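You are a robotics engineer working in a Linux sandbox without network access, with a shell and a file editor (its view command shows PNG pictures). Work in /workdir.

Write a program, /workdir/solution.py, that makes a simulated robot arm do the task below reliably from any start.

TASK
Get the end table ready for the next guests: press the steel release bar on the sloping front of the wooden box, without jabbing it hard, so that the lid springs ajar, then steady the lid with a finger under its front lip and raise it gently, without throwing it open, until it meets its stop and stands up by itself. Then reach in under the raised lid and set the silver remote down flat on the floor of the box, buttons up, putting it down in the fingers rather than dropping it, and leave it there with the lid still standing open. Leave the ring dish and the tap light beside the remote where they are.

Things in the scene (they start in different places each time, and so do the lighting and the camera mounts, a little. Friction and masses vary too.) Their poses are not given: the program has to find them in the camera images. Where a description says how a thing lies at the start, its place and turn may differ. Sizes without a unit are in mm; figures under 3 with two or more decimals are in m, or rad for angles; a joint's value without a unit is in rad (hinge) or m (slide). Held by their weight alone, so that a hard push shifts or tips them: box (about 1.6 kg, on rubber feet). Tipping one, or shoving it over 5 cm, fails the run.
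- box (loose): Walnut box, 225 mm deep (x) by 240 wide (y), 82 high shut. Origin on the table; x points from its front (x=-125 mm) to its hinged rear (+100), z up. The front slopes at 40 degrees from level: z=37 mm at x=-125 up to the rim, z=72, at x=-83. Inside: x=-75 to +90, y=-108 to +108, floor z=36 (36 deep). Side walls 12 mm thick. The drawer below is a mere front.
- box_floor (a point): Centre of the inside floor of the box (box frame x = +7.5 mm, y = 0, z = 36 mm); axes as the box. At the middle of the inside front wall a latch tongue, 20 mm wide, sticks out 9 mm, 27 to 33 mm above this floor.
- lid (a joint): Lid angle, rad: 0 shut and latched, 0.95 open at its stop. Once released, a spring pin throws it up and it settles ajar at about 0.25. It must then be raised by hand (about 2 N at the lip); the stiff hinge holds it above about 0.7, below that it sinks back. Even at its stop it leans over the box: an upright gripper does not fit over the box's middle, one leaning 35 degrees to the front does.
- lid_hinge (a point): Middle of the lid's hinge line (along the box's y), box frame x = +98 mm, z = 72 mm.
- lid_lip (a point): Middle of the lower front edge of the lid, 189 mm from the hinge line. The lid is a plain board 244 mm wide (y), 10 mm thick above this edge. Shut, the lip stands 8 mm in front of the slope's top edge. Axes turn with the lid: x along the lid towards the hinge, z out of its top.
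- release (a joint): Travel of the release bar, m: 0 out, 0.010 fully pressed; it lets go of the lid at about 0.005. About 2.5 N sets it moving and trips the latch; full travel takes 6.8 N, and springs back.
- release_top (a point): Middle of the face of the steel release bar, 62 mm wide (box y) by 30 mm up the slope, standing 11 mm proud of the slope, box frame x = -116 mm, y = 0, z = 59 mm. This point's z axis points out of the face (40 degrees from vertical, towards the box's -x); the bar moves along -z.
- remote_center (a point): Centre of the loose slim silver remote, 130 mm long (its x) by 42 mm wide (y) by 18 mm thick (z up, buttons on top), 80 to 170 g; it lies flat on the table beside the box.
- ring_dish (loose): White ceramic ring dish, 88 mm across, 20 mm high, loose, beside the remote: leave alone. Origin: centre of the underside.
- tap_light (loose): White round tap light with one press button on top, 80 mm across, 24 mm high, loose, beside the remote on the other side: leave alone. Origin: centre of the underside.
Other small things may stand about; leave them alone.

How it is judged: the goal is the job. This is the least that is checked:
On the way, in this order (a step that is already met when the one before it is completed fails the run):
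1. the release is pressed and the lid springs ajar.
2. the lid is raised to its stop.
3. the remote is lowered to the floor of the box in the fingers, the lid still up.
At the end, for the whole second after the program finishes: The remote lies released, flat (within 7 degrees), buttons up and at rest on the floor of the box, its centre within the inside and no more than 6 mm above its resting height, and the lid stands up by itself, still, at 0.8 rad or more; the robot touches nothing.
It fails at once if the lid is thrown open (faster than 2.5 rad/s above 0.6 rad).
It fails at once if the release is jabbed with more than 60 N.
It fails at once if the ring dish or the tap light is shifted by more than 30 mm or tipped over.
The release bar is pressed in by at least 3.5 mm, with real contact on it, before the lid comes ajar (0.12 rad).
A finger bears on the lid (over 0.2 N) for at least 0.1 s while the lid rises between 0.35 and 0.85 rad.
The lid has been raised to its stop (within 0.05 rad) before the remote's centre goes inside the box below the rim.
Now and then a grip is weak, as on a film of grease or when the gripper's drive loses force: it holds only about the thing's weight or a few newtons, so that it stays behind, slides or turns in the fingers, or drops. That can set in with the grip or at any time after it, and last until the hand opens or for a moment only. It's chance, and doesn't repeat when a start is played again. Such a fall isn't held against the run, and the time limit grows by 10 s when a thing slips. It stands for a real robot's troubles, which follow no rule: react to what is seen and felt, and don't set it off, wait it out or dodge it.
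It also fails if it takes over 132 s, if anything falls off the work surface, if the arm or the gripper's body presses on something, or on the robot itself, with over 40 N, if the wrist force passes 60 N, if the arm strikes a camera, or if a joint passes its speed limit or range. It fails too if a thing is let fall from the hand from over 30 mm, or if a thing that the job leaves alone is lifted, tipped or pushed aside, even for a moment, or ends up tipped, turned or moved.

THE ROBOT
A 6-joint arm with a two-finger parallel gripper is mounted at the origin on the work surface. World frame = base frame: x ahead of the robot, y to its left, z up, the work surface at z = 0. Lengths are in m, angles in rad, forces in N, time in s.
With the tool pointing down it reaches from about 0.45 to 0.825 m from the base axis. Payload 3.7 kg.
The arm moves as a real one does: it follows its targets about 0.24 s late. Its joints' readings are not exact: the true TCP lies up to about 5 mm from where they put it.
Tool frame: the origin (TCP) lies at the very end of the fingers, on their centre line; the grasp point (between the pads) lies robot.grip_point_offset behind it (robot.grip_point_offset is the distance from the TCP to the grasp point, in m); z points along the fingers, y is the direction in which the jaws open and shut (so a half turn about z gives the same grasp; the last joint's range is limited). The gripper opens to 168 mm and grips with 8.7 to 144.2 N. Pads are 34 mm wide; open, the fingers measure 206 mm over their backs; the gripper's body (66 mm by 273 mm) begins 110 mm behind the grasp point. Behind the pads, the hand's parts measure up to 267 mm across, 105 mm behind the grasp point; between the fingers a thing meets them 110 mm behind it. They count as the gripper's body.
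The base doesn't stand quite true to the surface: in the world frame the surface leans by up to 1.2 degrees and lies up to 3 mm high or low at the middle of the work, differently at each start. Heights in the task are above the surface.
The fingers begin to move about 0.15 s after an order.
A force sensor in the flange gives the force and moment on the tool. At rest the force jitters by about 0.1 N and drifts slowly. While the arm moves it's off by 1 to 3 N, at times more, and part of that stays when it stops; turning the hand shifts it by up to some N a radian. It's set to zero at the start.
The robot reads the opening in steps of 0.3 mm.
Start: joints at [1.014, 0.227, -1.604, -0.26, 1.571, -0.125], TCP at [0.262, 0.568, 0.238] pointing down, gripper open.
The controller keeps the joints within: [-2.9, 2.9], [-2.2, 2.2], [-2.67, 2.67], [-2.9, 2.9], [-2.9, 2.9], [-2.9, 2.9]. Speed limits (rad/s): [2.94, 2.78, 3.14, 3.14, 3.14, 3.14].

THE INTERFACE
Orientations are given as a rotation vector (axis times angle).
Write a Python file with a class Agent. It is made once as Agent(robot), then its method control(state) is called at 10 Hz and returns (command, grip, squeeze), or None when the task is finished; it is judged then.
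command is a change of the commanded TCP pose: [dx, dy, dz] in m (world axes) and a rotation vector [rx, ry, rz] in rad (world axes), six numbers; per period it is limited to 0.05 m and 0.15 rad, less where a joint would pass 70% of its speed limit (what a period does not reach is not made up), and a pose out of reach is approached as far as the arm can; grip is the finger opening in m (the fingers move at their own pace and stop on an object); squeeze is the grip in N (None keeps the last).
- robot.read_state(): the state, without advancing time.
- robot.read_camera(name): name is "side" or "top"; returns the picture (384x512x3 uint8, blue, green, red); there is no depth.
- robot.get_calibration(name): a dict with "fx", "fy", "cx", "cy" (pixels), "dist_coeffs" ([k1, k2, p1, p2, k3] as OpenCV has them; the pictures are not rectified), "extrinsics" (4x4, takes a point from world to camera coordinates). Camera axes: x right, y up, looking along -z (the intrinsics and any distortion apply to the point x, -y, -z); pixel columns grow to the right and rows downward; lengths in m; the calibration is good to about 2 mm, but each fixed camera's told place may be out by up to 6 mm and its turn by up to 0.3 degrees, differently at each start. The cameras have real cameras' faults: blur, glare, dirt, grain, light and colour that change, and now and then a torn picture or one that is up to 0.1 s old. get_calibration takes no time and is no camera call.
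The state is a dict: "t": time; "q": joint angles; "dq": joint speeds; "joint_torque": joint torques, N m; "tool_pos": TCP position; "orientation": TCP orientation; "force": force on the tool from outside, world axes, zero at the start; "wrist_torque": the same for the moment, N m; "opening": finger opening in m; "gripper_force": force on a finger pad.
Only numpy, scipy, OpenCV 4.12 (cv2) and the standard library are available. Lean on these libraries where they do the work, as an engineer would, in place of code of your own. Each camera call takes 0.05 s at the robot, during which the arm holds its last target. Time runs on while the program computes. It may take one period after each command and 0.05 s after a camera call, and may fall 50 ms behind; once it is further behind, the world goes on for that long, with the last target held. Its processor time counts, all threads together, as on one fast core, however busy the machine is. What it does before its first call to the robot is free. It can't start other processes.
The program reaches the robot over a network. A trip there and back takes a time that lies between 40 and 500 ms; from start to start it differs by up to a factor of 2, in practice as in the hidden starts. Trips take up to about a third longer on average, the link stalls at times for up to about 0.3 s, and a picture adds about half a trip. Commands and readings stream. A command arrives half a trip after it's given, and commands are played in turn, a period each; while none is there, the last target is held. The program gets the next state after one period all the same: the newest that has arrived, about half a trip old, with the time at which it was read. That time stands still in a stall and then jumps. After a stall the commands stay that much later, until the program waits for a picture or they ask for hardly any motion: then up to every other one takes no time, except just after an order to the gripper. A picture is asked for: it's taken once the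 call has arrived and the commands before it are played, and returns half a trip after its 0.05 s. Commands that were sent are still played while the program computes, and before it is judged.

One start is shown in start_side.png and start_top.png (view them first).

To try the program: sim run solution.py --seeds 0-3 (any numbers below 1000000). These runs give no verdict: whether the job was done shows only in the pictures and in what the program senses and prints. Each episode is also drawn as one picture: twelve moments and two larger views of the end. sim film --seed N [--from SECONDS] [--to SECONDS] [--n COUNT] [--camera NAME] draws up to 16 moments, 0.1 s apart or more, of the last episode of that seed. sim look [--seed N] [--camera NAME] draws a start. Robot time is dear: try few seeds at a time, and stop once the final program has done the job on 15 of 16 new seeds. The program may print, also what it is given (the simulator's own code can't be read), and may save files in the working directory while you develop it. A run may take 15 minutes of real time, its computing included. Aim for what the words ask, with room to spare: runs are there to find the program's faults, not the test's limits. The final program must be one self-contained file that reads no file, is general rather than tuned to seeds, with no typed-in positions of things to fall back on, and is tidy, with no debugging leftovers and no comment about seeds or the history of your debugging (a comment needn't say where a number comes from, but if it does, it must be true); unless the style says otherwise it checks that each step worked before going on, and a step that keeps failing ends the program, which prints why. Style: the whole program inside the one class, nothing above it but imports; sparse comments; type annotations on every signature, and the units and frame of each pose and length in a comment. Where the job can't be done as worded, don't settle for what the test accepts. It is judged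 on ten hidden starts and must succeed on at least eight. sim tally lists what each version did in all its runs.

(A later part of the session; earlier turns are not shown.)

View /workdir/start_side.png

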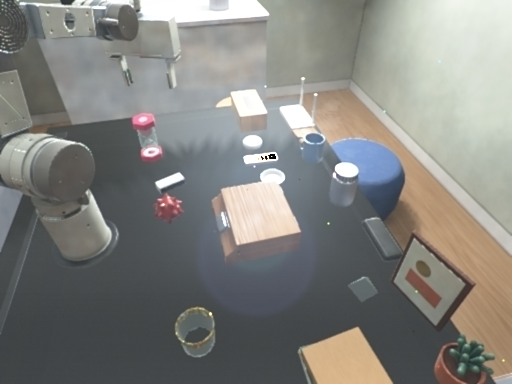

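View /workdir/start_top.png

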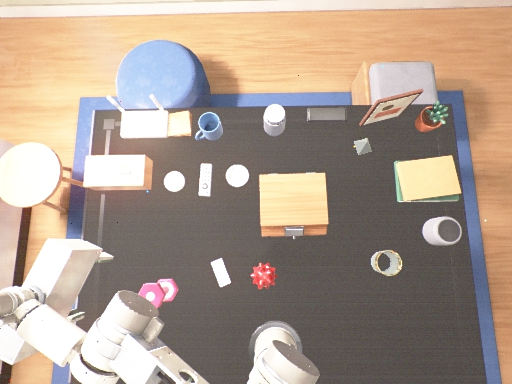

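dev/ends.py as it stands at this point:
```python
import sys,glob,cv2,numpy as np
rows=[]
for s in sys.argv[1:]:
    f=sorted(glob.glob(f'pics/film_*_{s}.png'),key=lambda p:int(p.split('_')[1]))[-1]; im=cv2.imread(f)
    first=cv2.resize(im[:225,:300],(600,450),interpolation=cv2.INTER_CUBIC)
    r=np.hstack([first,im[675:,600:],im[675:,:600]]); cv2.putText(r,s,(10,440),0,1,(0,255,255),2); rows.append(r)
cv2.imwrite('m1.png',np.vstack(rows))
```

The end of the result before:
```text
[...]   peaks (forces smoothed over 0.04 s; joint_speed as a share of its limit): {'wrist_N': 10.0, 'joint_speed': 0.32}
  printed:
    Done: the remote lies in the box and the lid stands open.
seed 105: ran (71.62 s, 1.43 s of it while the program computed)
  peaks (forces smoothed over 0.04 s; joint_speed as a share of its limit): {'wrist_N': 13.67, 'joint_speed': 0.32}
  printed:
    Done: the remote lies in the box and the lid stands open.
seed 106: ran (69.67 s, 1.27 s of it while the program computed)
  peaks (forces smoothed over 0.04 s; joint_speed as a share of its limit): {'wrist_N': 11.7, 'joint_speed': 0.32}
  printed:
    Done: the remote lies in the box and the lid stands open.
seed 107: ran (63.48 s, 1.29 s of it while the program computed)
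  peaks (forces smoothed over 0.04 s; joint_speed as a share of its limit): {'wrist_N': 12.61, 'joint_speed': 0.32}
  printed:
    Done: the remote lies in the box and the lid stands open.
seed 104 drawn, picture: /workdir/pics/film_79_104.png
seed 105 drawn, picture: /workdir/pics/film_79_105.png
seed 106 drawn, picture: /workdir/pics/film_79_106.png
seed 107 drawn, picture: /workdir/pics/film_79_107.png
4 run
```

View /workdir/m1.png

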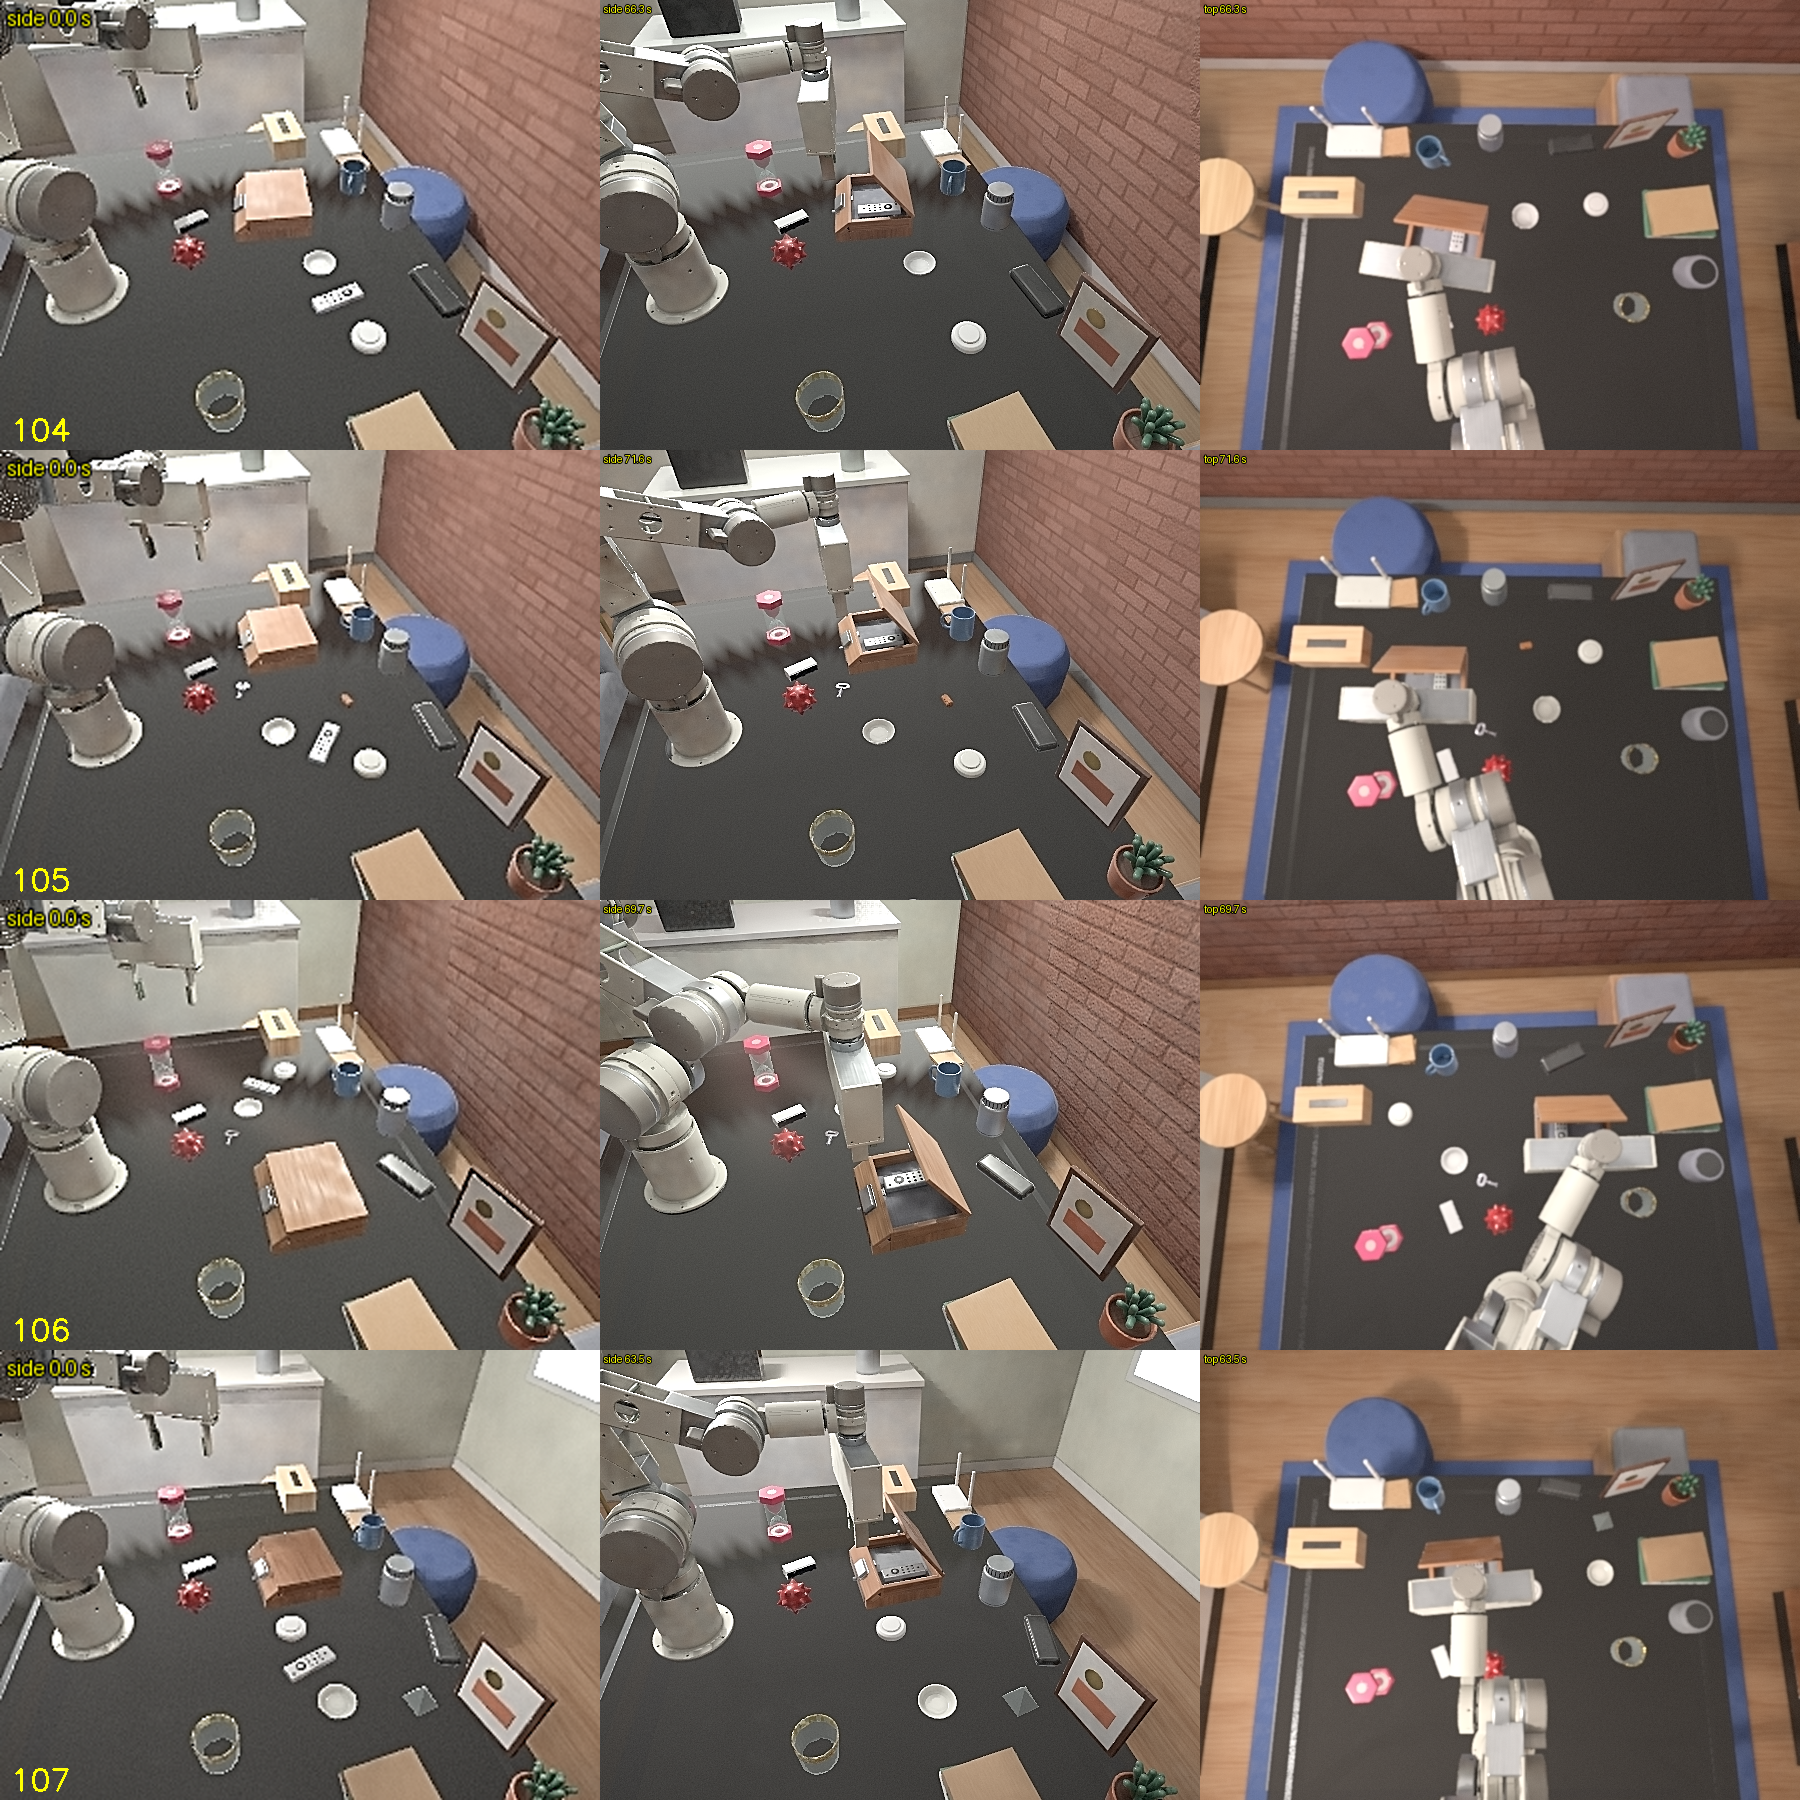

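```bash
cd /workdir; sim run solution.py --seeds 108-111; python3 dev/ends.py 108 109 110 111
```

View /workdir/m1.png

```text
seed 108: ran (68.85 s, 1.63 s of it while the program computed)
  peaks (forces smoothed over 0.04 s; joint_speed as a share of its limit): {'wrist_N': 11.01, 'joint_speed': 0.35}
  printed:
    Done: the remote lies in the box and the lid stands open.
seed 109: ran (70.08 s, 1.29 s of it while the program computed)
  peaks (forces smoothed over 0.04 s; joint_speed as a share of its limit): {'wrist_N': 10.92, 'joint_speed': 0.34}
  printed:
    Done: the remote lies in the box and the lid stands open.
seed 110: ran (70.07 s, 1.51 s of it while the program computed)
  peaks (forces smoothed over 0.04 s; joint_speed as a share of its limit): {'wrist_N': 8.79, 'joint_speed': 0.31}
  printed:
    Done: the remote lies in the box and the lid stands open.
seed 111: ran (61.61 s, 1.48 s of it while the program computed)
  peaks (forces smoothed over 0.04 s; joint_speed as a share of its limit): {'wrist_N': 10.57, 'joint_speed': 0.32}
  printed:
    Done: the remote lies in the box and the lid stands open.
seed 108 drawn, picture: /workdir/pics/film_83_108.png
seed 109 drawn, picture: /workdir/pics/film_83_109.png
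seed 110 drawn, picture: /workdir/pics/film_83_110.png
seed 111 drawn, picture: /workdir/pics/film_83_111.png
4 run
```

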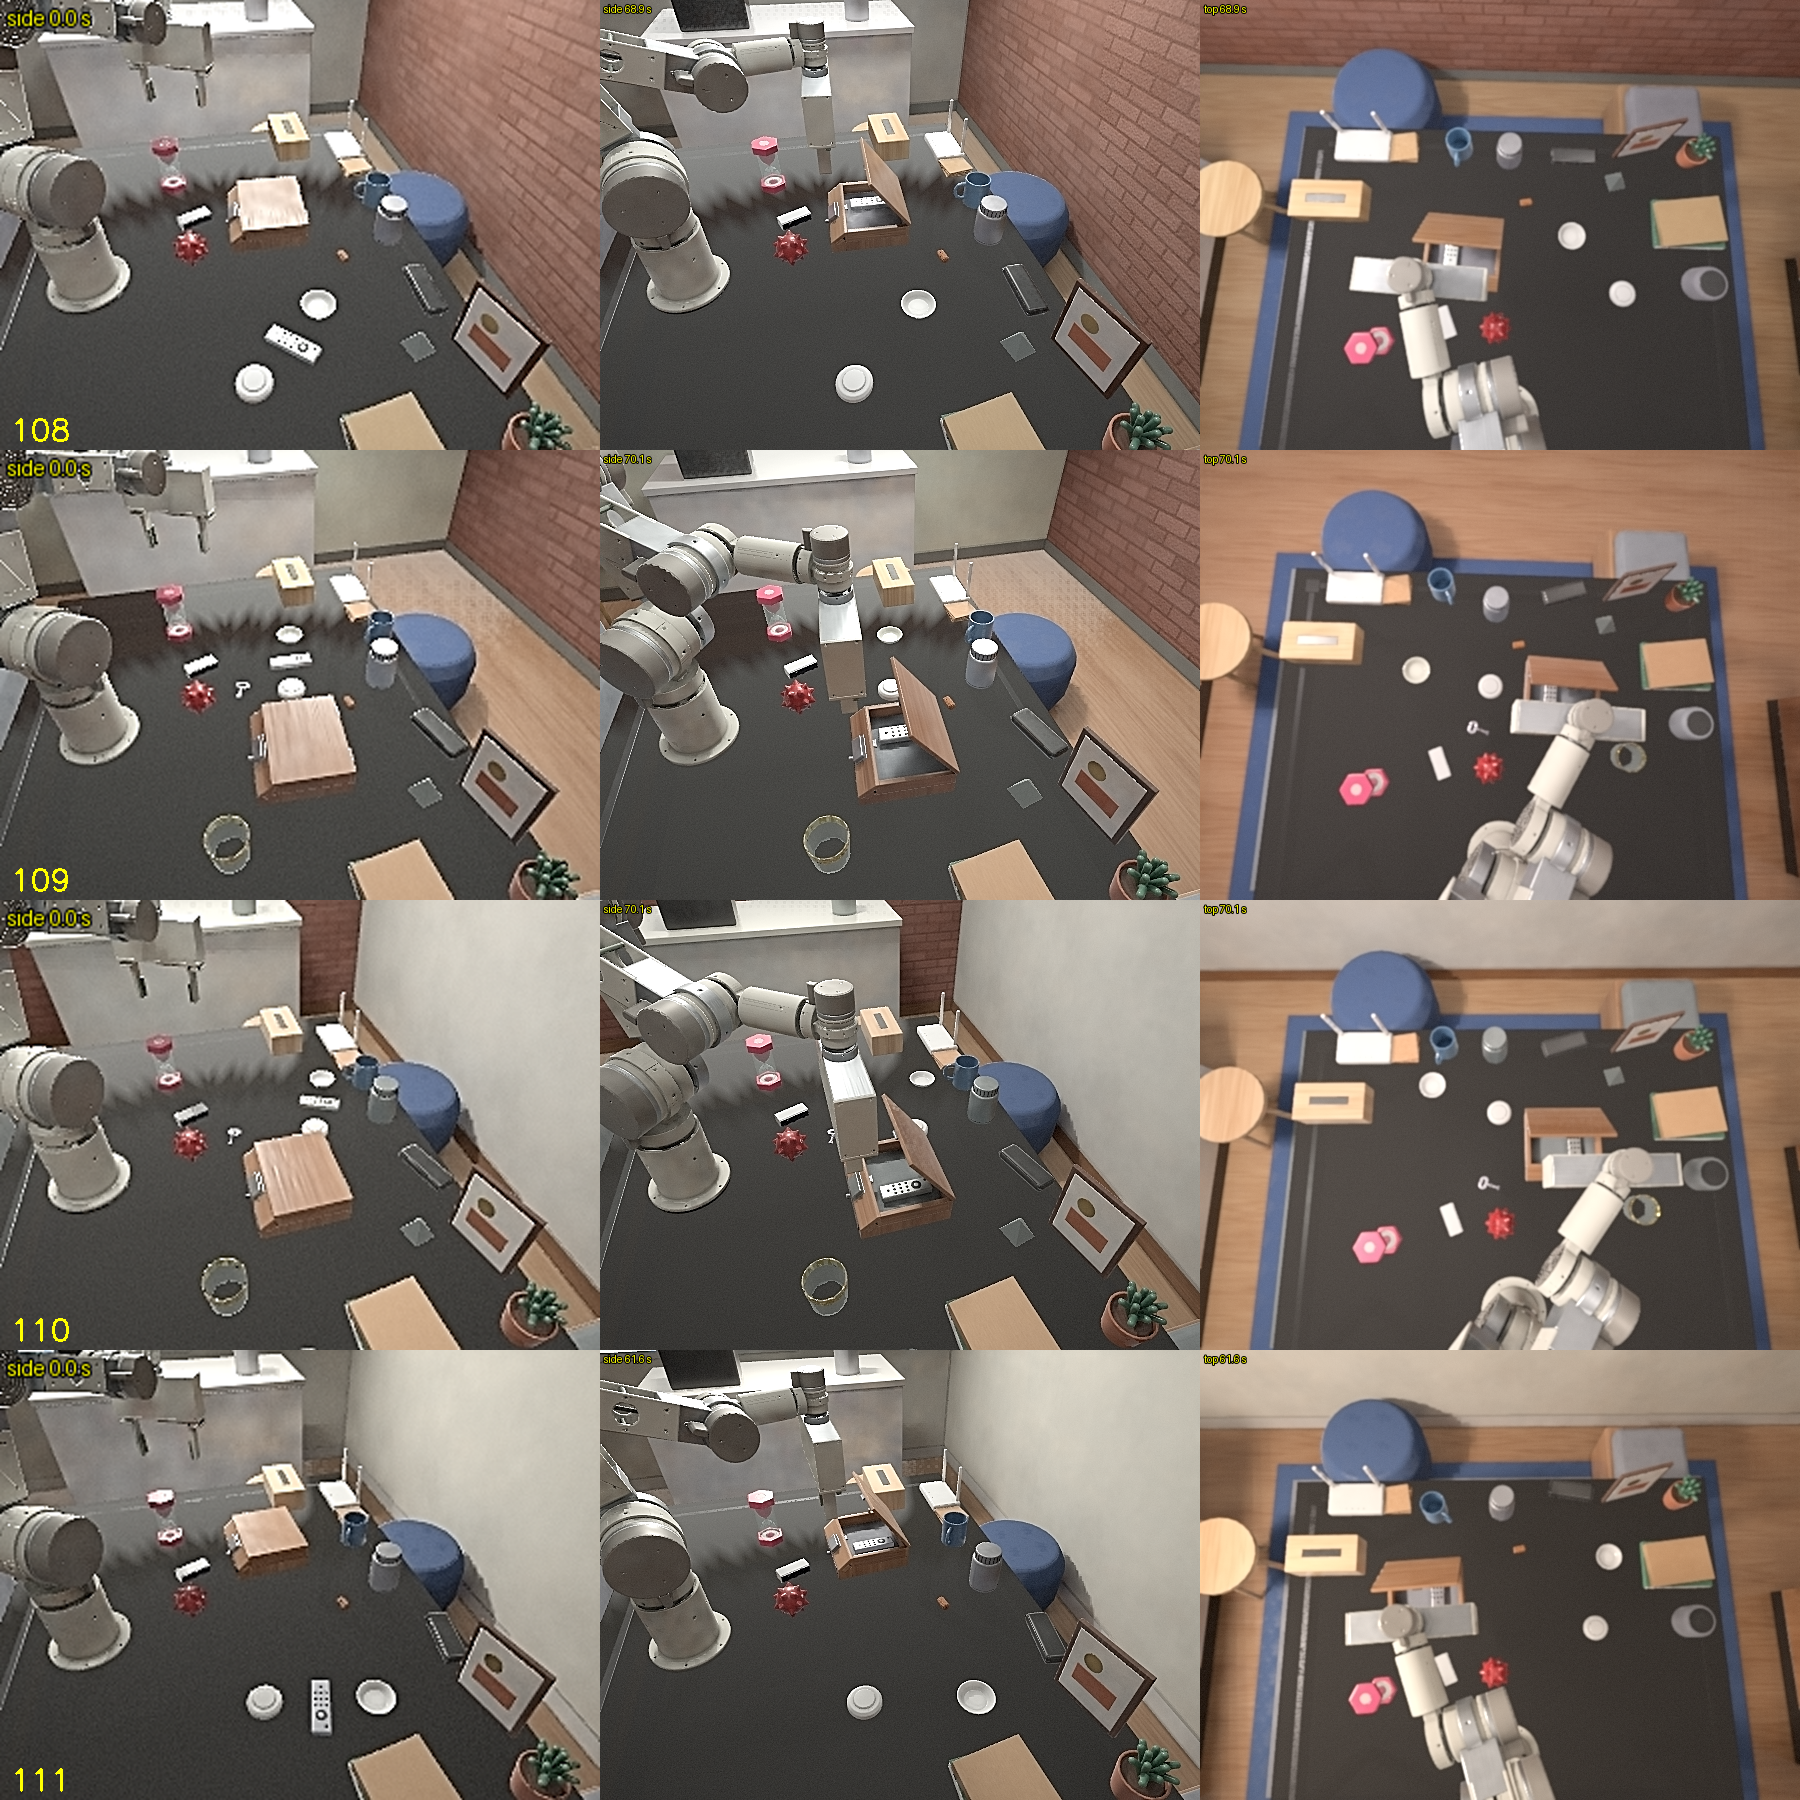

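```bash
cd /workdir; sim run solution.py --seeds 112-115; python3 dev/ends.py 112 113 114 115; sim tally | tail -4
```

View /workdir/m1.png

```text
seed 112: ran (70.22 s, 1.55 s of it while the program computed)
  peaks (forces smoothed over 0.04 s; joint_speed as a share of its limit): {'wrist_N': 11.29, 'joint_speed': 0.32}
  printed:
    Done: the remote lies in the box and the lid stands open.
seed 113: ran (87.8 s, 1.67 s of it while the program computed)
  peaks (forces smoothed over 0.04 s; joint_speed as a share of its limit): {'wrist_N': 10.91, 'joint_speed': 0.31}
  printed:
    Trying again: the remote slipped out of the fingers.
    Done: the remote lies in the box and the lid stands open.
seed 114: ran (78.88 s, 2.38 s of it while the program computed)
  peaks (forces smoothed over 0.04 s; joint_speed as a share of its limit): {'wrist_N': 59.97, 'joint_speed': 0.35}
  printed:
    Trying again: the remote does not lie flat in the box.
    Giving up: no grasp of the remote is within reach and clear of the box
seed 115: ran (76.89 s, 1.88 s of it while the program computed)
  peaks (forces smoothed over 0.04 s; joint_speed as a share of its limit): {'wrist_N': 36.88, 'joint_speed': 0.34}
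  printed:
    Done: the remote lies in the box and the lid stands open.
seed 112 drawn, picture: /workdir/pics/film_87_112.png
seed 113 drawn, picture: /workdir/pics/film_87_113.png
seed 114 drawn, picture: /workdir/pics/film_87_114.png
seed 115 drawn, picture: /workdir/pics/film_87_115.png
4 run
version 9, dev/cap.py: 32 runs, on seeds 20-51; peak wrist force 0 N, highest fall 0 mm, largest shift of a thing to be left alone 0 mm
version 10, dev/run.py: 4 runs, on seeds 26,35-36,44; peak wrist force 60 N, highest fall 0 mm, largest shift of a thing to be left alone 0 mm
version 11, dev/run.py: 2 runs, on seeds 21,36; peak wrist force 18 N, highest fall 0 mm, largest shift of a thing to be left alone 0 mm
version 12, solution.py as it stands: 16 runs, on seeds 100-115; peak wrist force 60 N, highest fall 0 mm, largest shift of a thing to be left alone 0 mm
```

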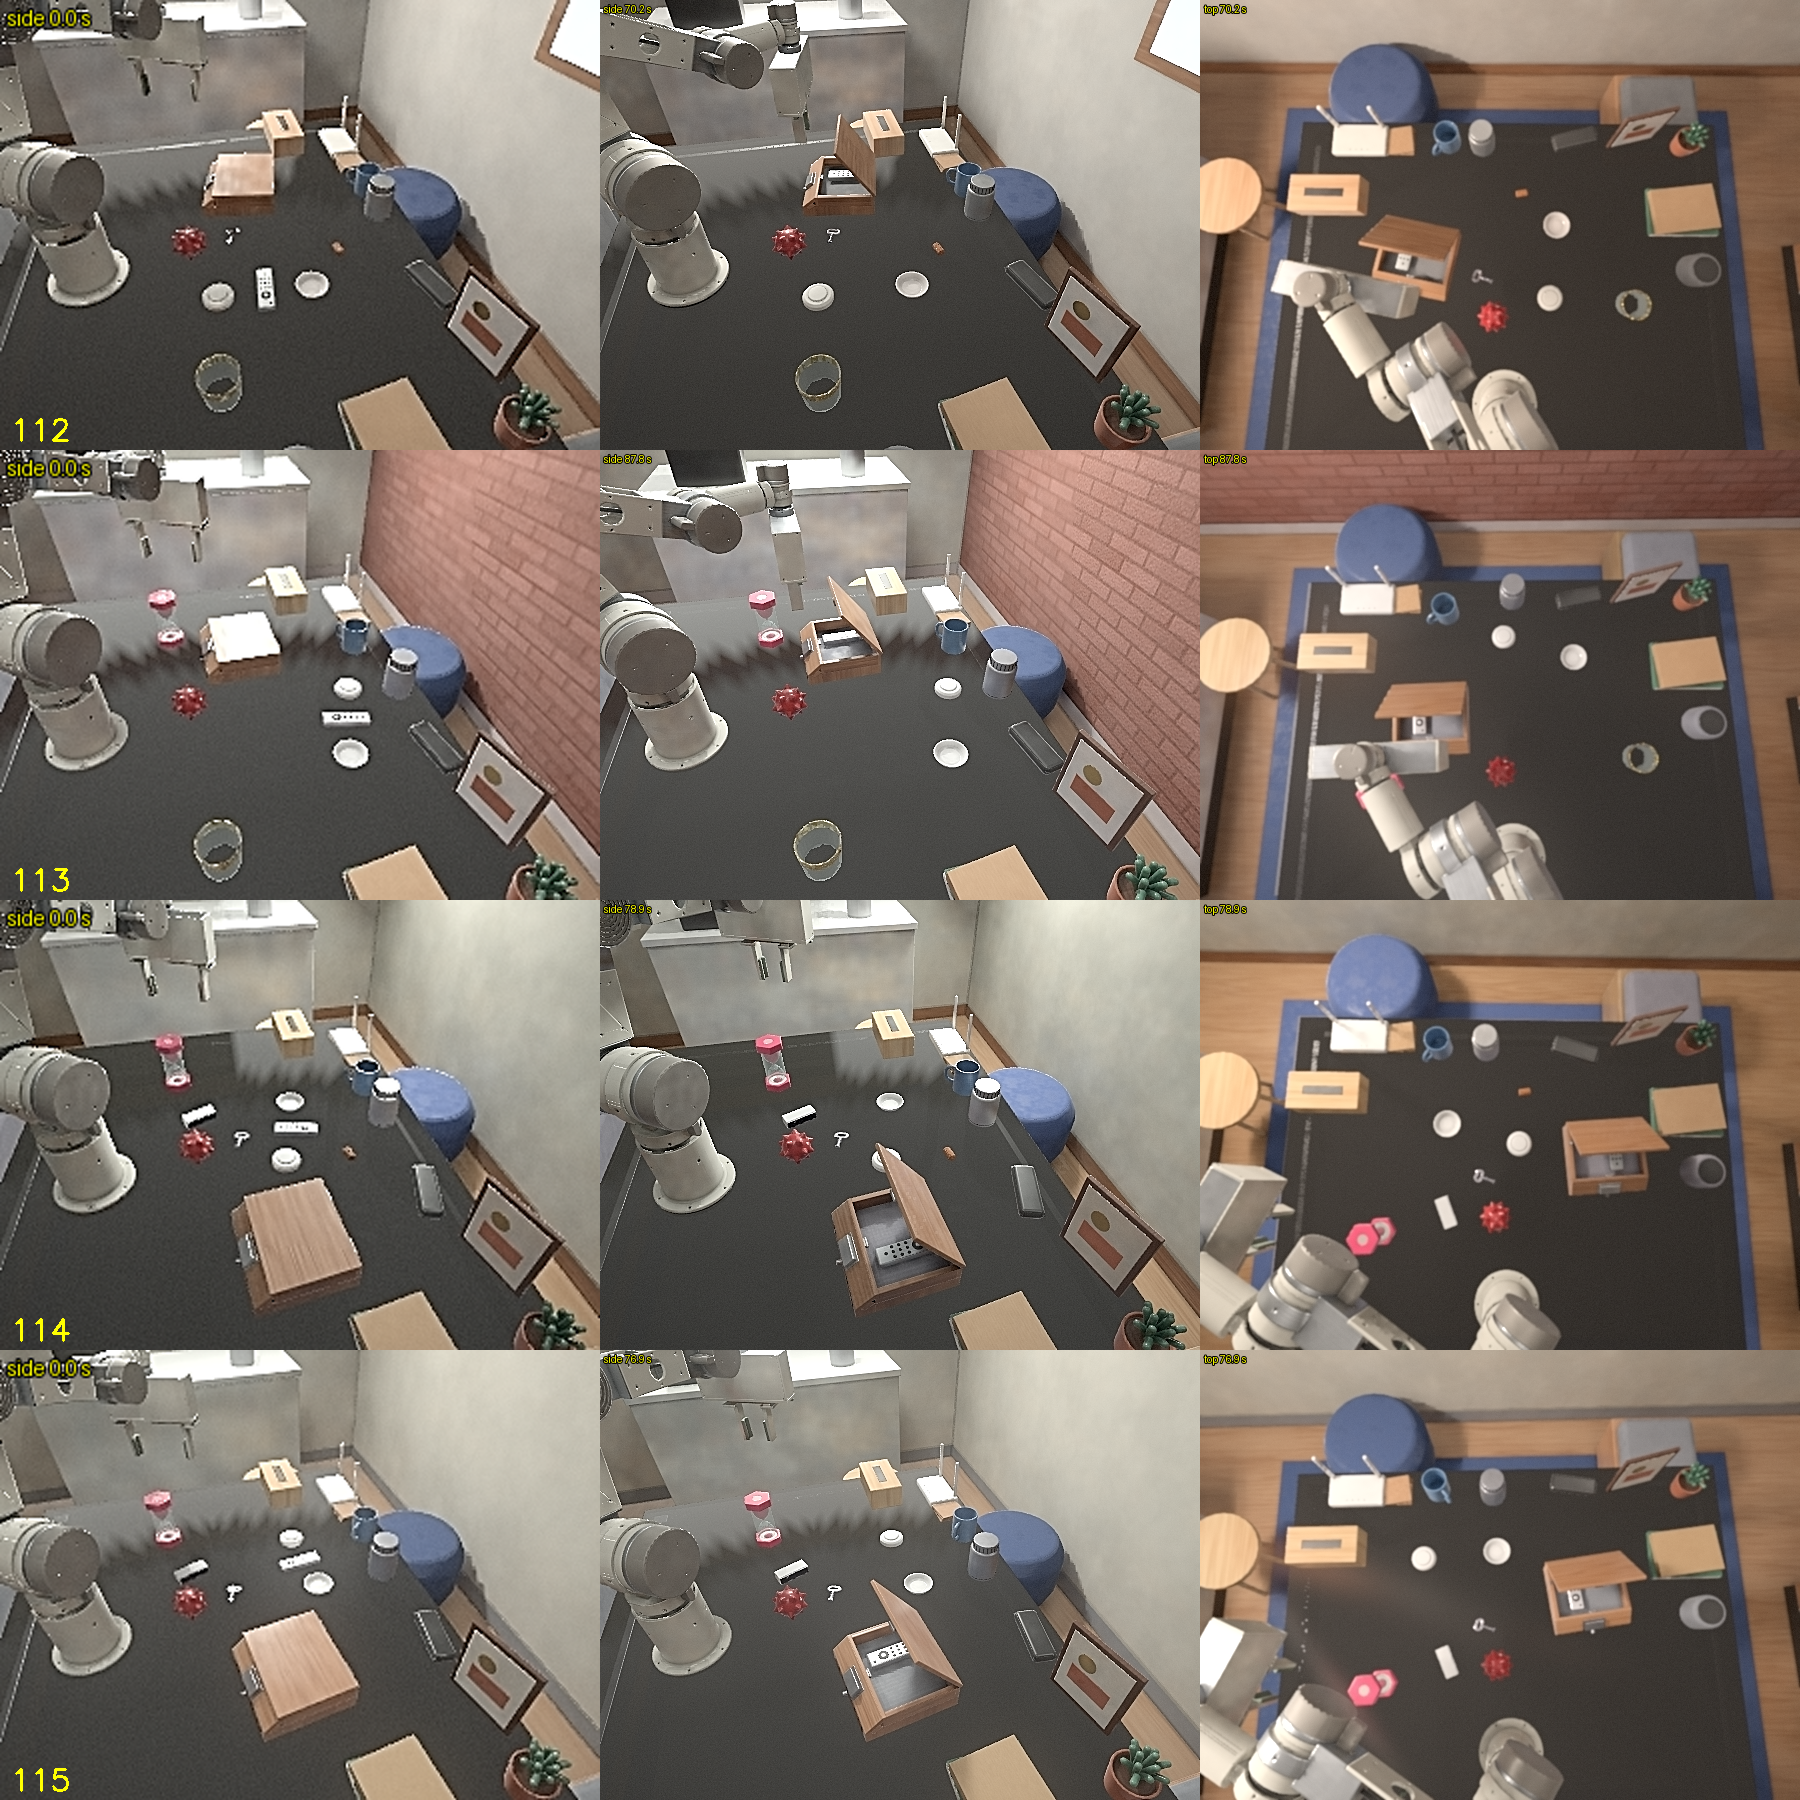

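```bash
cd /workdir; cmp solution.py dev/final_a.py && echo same; sim film --seed 114 --from 54 --to 70 --n 16 --camera side; sim film --seed 115 --from 54 --to 70 --n 16 --camera side
```

View /workdir/pics/film_87_114.png

```text
same
picture: /workdir/pics/part_1_114.png
picture: /workdir/pics/part_2_115.png
```

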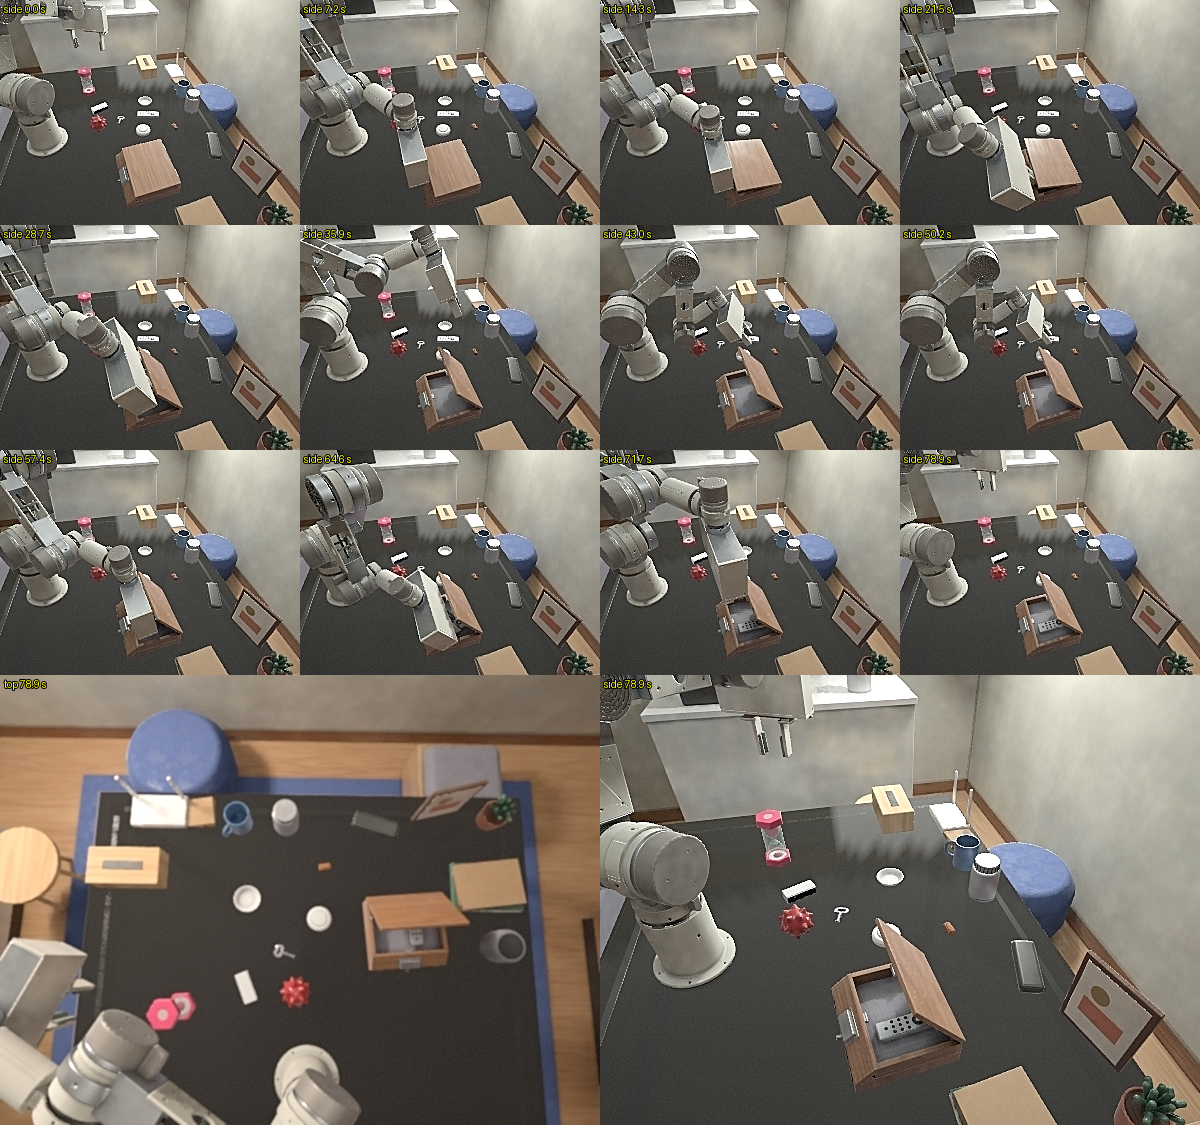

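View /workdir/pics/part_1_114.png

View /workdir/pics/part_2_115.png

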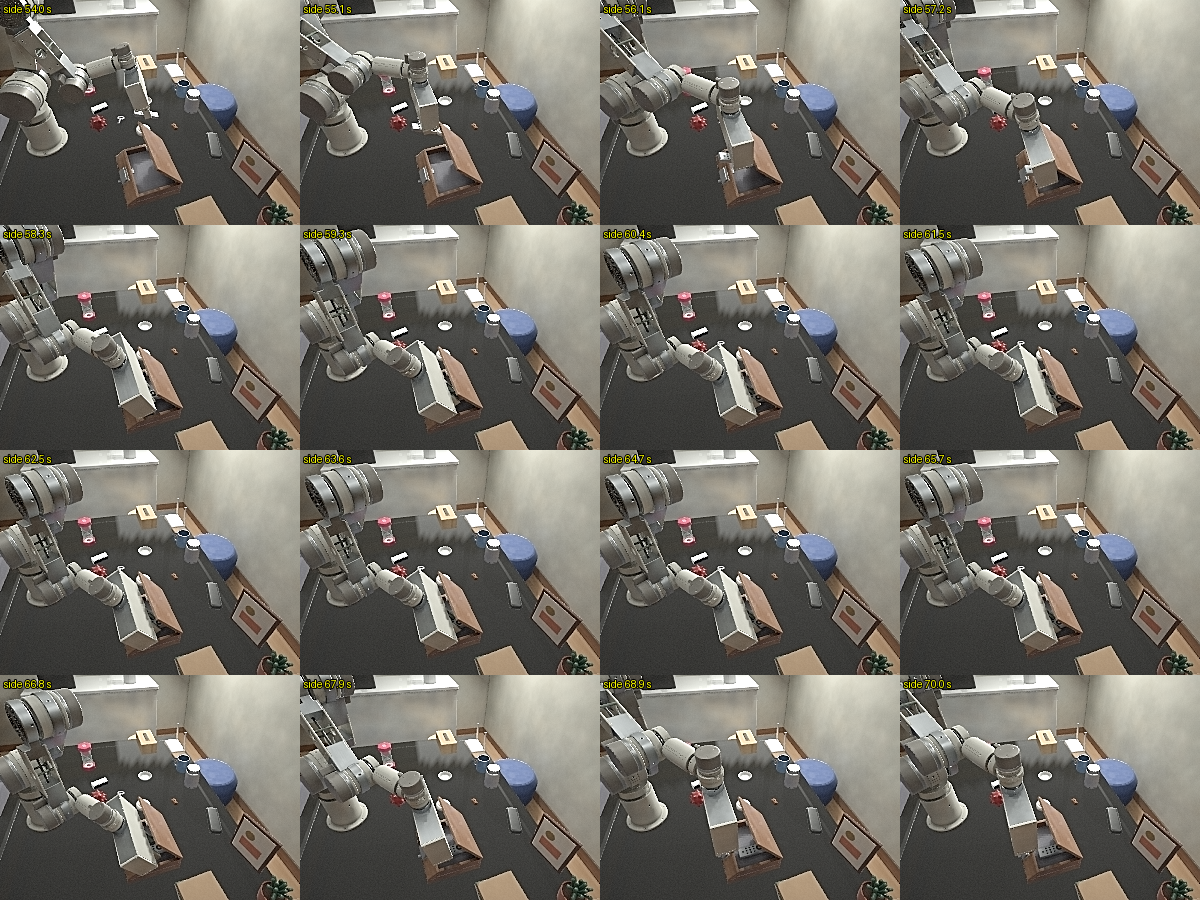

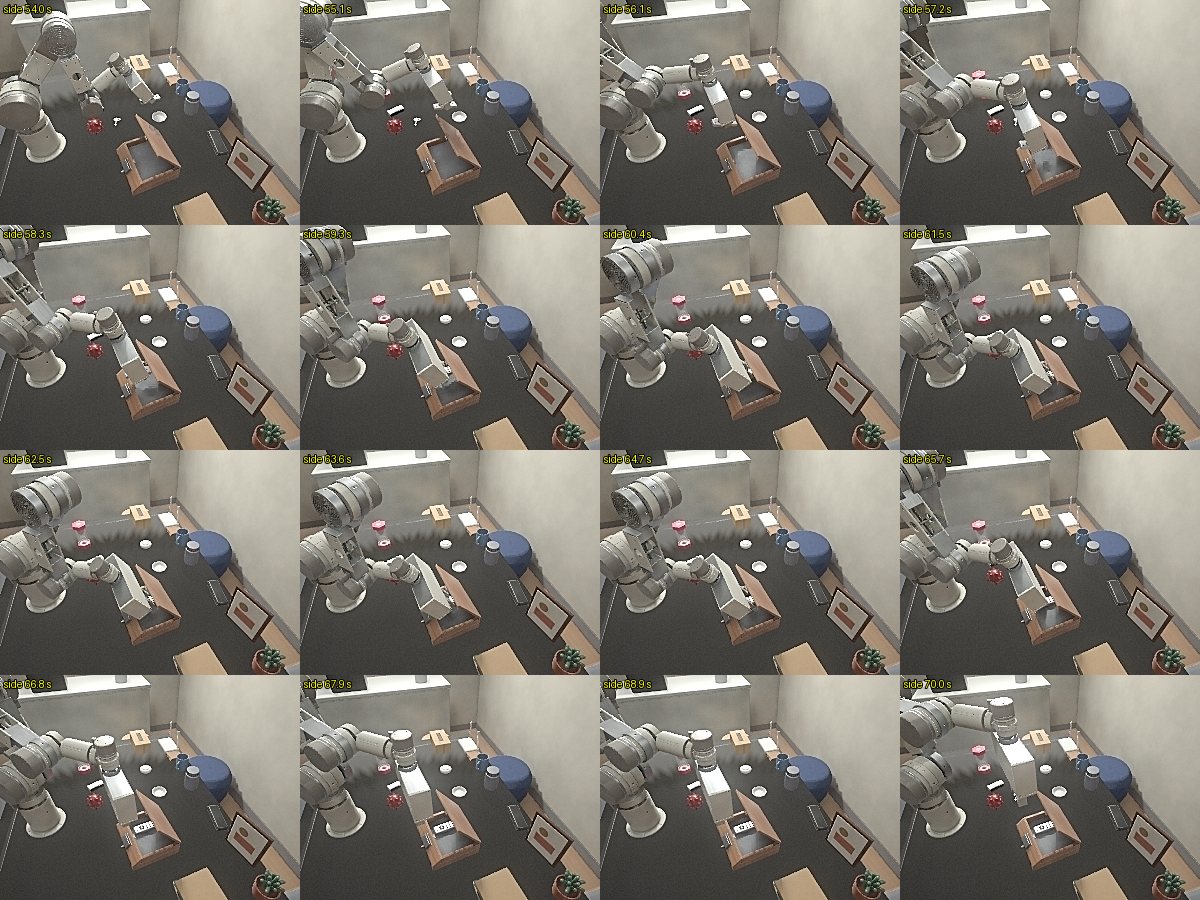

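```bash
cd /workdir; sim film --seed 115 --from 62.5 --to 66.5 --n 4 --camera side; sim film --seed 114 --from 0 --to 78.8 --n 2 --camera side; sim film --seed 115 --from 0 --to 76.8 --n 2 --camera side; python3 - <<'E'
import cv2,glob,numpy as np
fs=sorted(glob.glob('pics/part_*'),key=lambda p:int(p.split('_')[1]))[-3:]
ims=[cv2.imread(f) for f in fs]; print([(f,i.shape) for f,i in zip(fs,ims)])
cv2.imwrite('m1.png',np.vstack([cv2.resize(i,(1400,int(i.shape[0]*1400/i.shape[1])),interpolation=cv2.INTER_CUBIC) for i in ims]))
E
```

View /workdir/m1.png

```text
picture: /workdir/pics/part_3_115.png
picture: /workdir/pics/part_4_114.png
picture: /workdir/pics/part_5_115.png
[('pics/part_3_115.png', (900, 1200, 3)), ('pics/part_4_114.png', (450, 1200, 3)), ('pics/part_5_115.png', (450, 1200, 3))]
```

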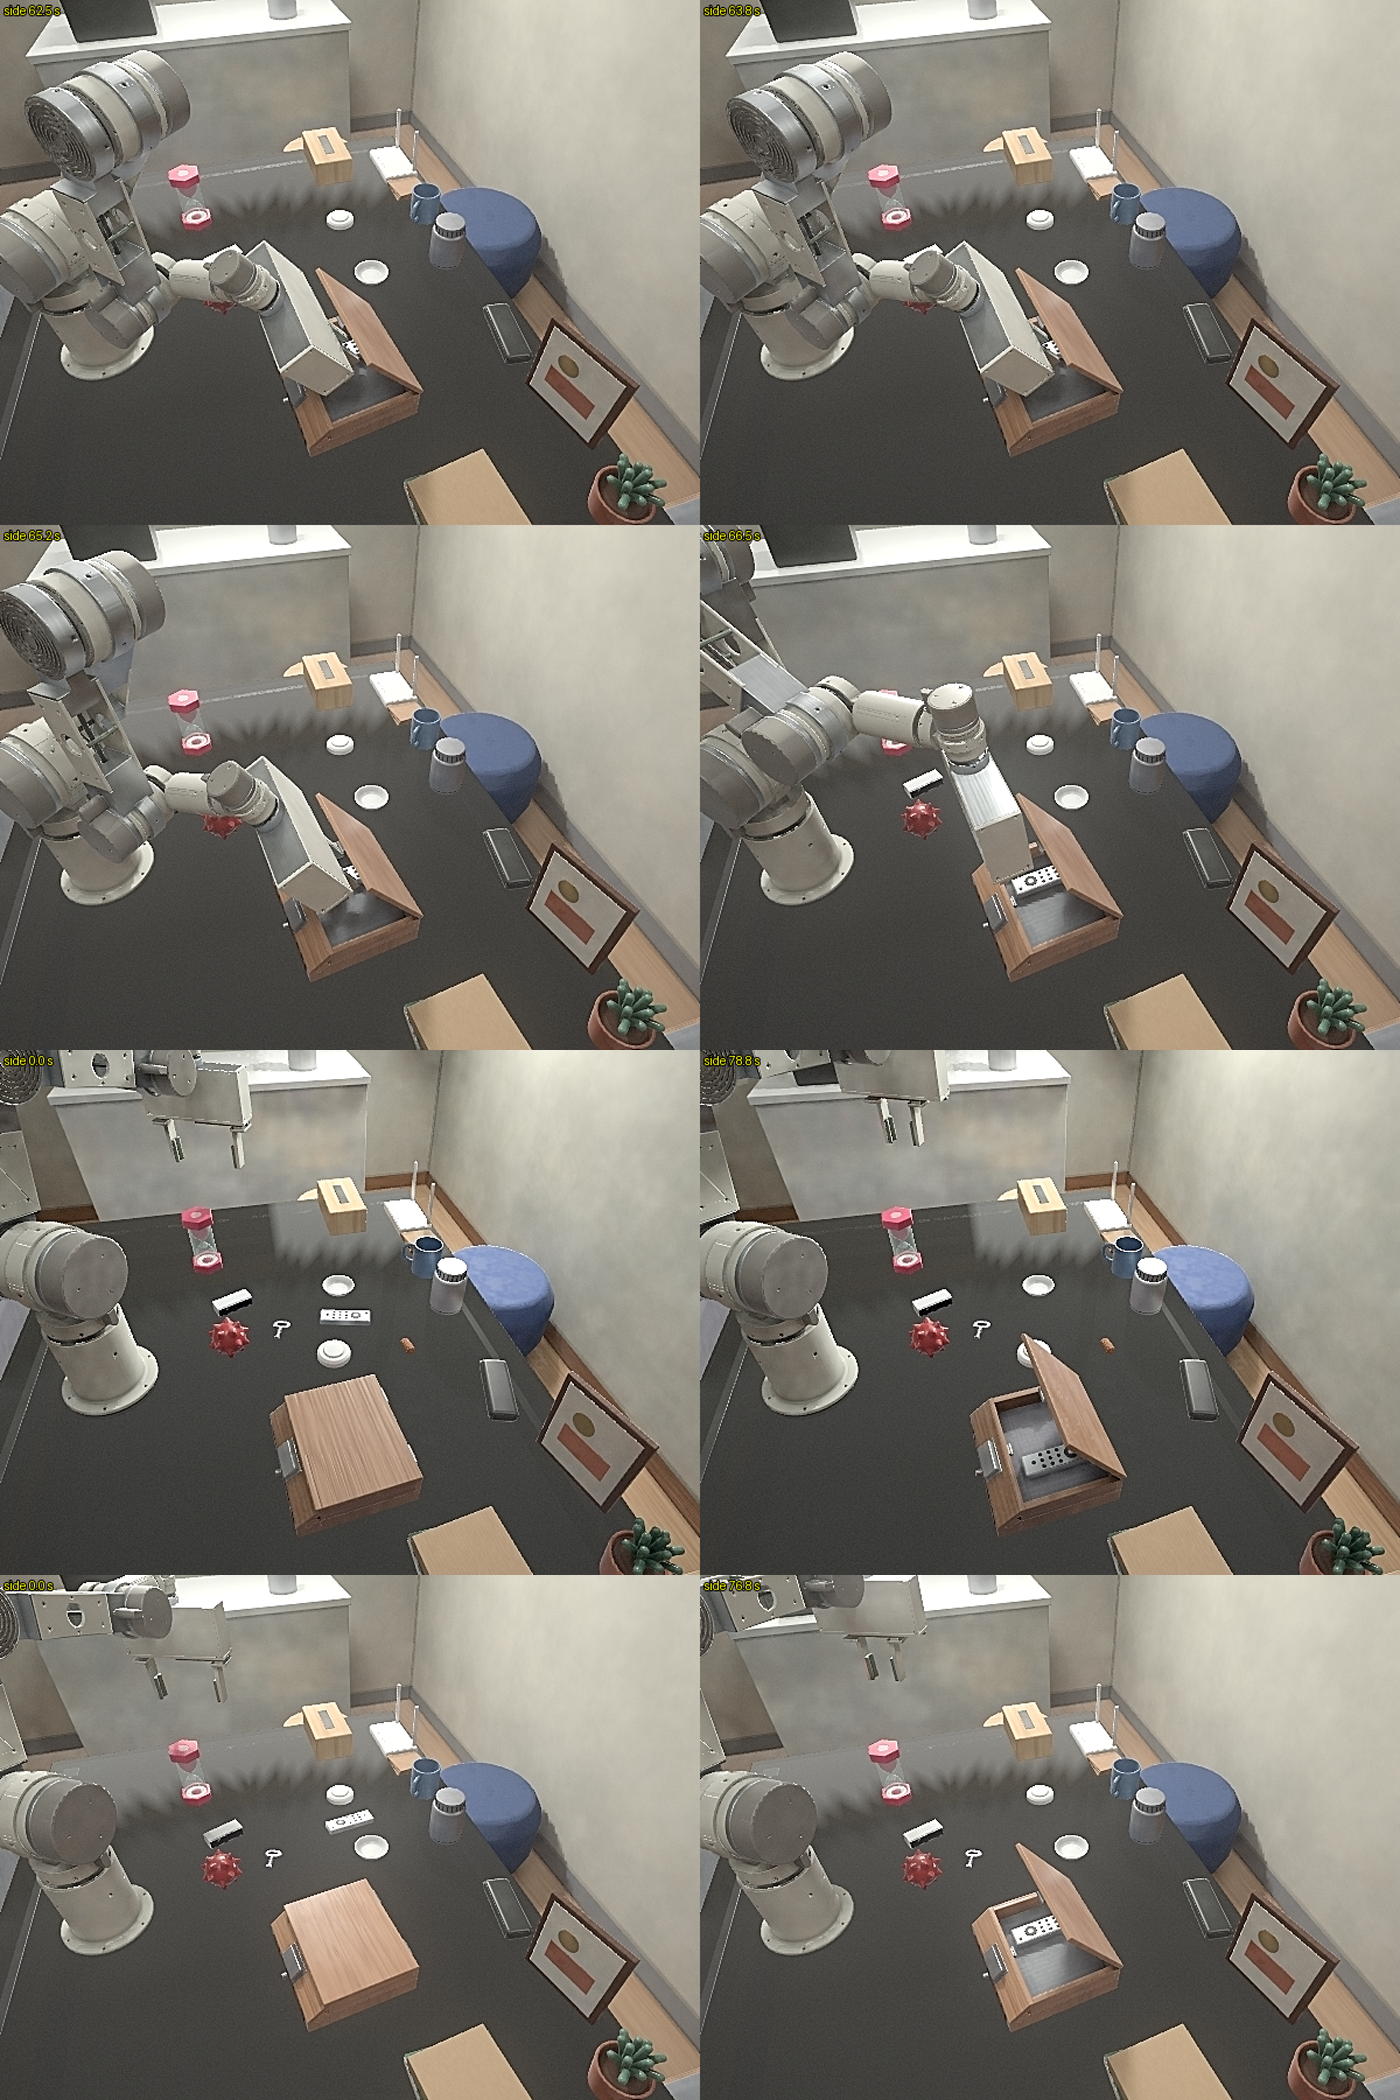

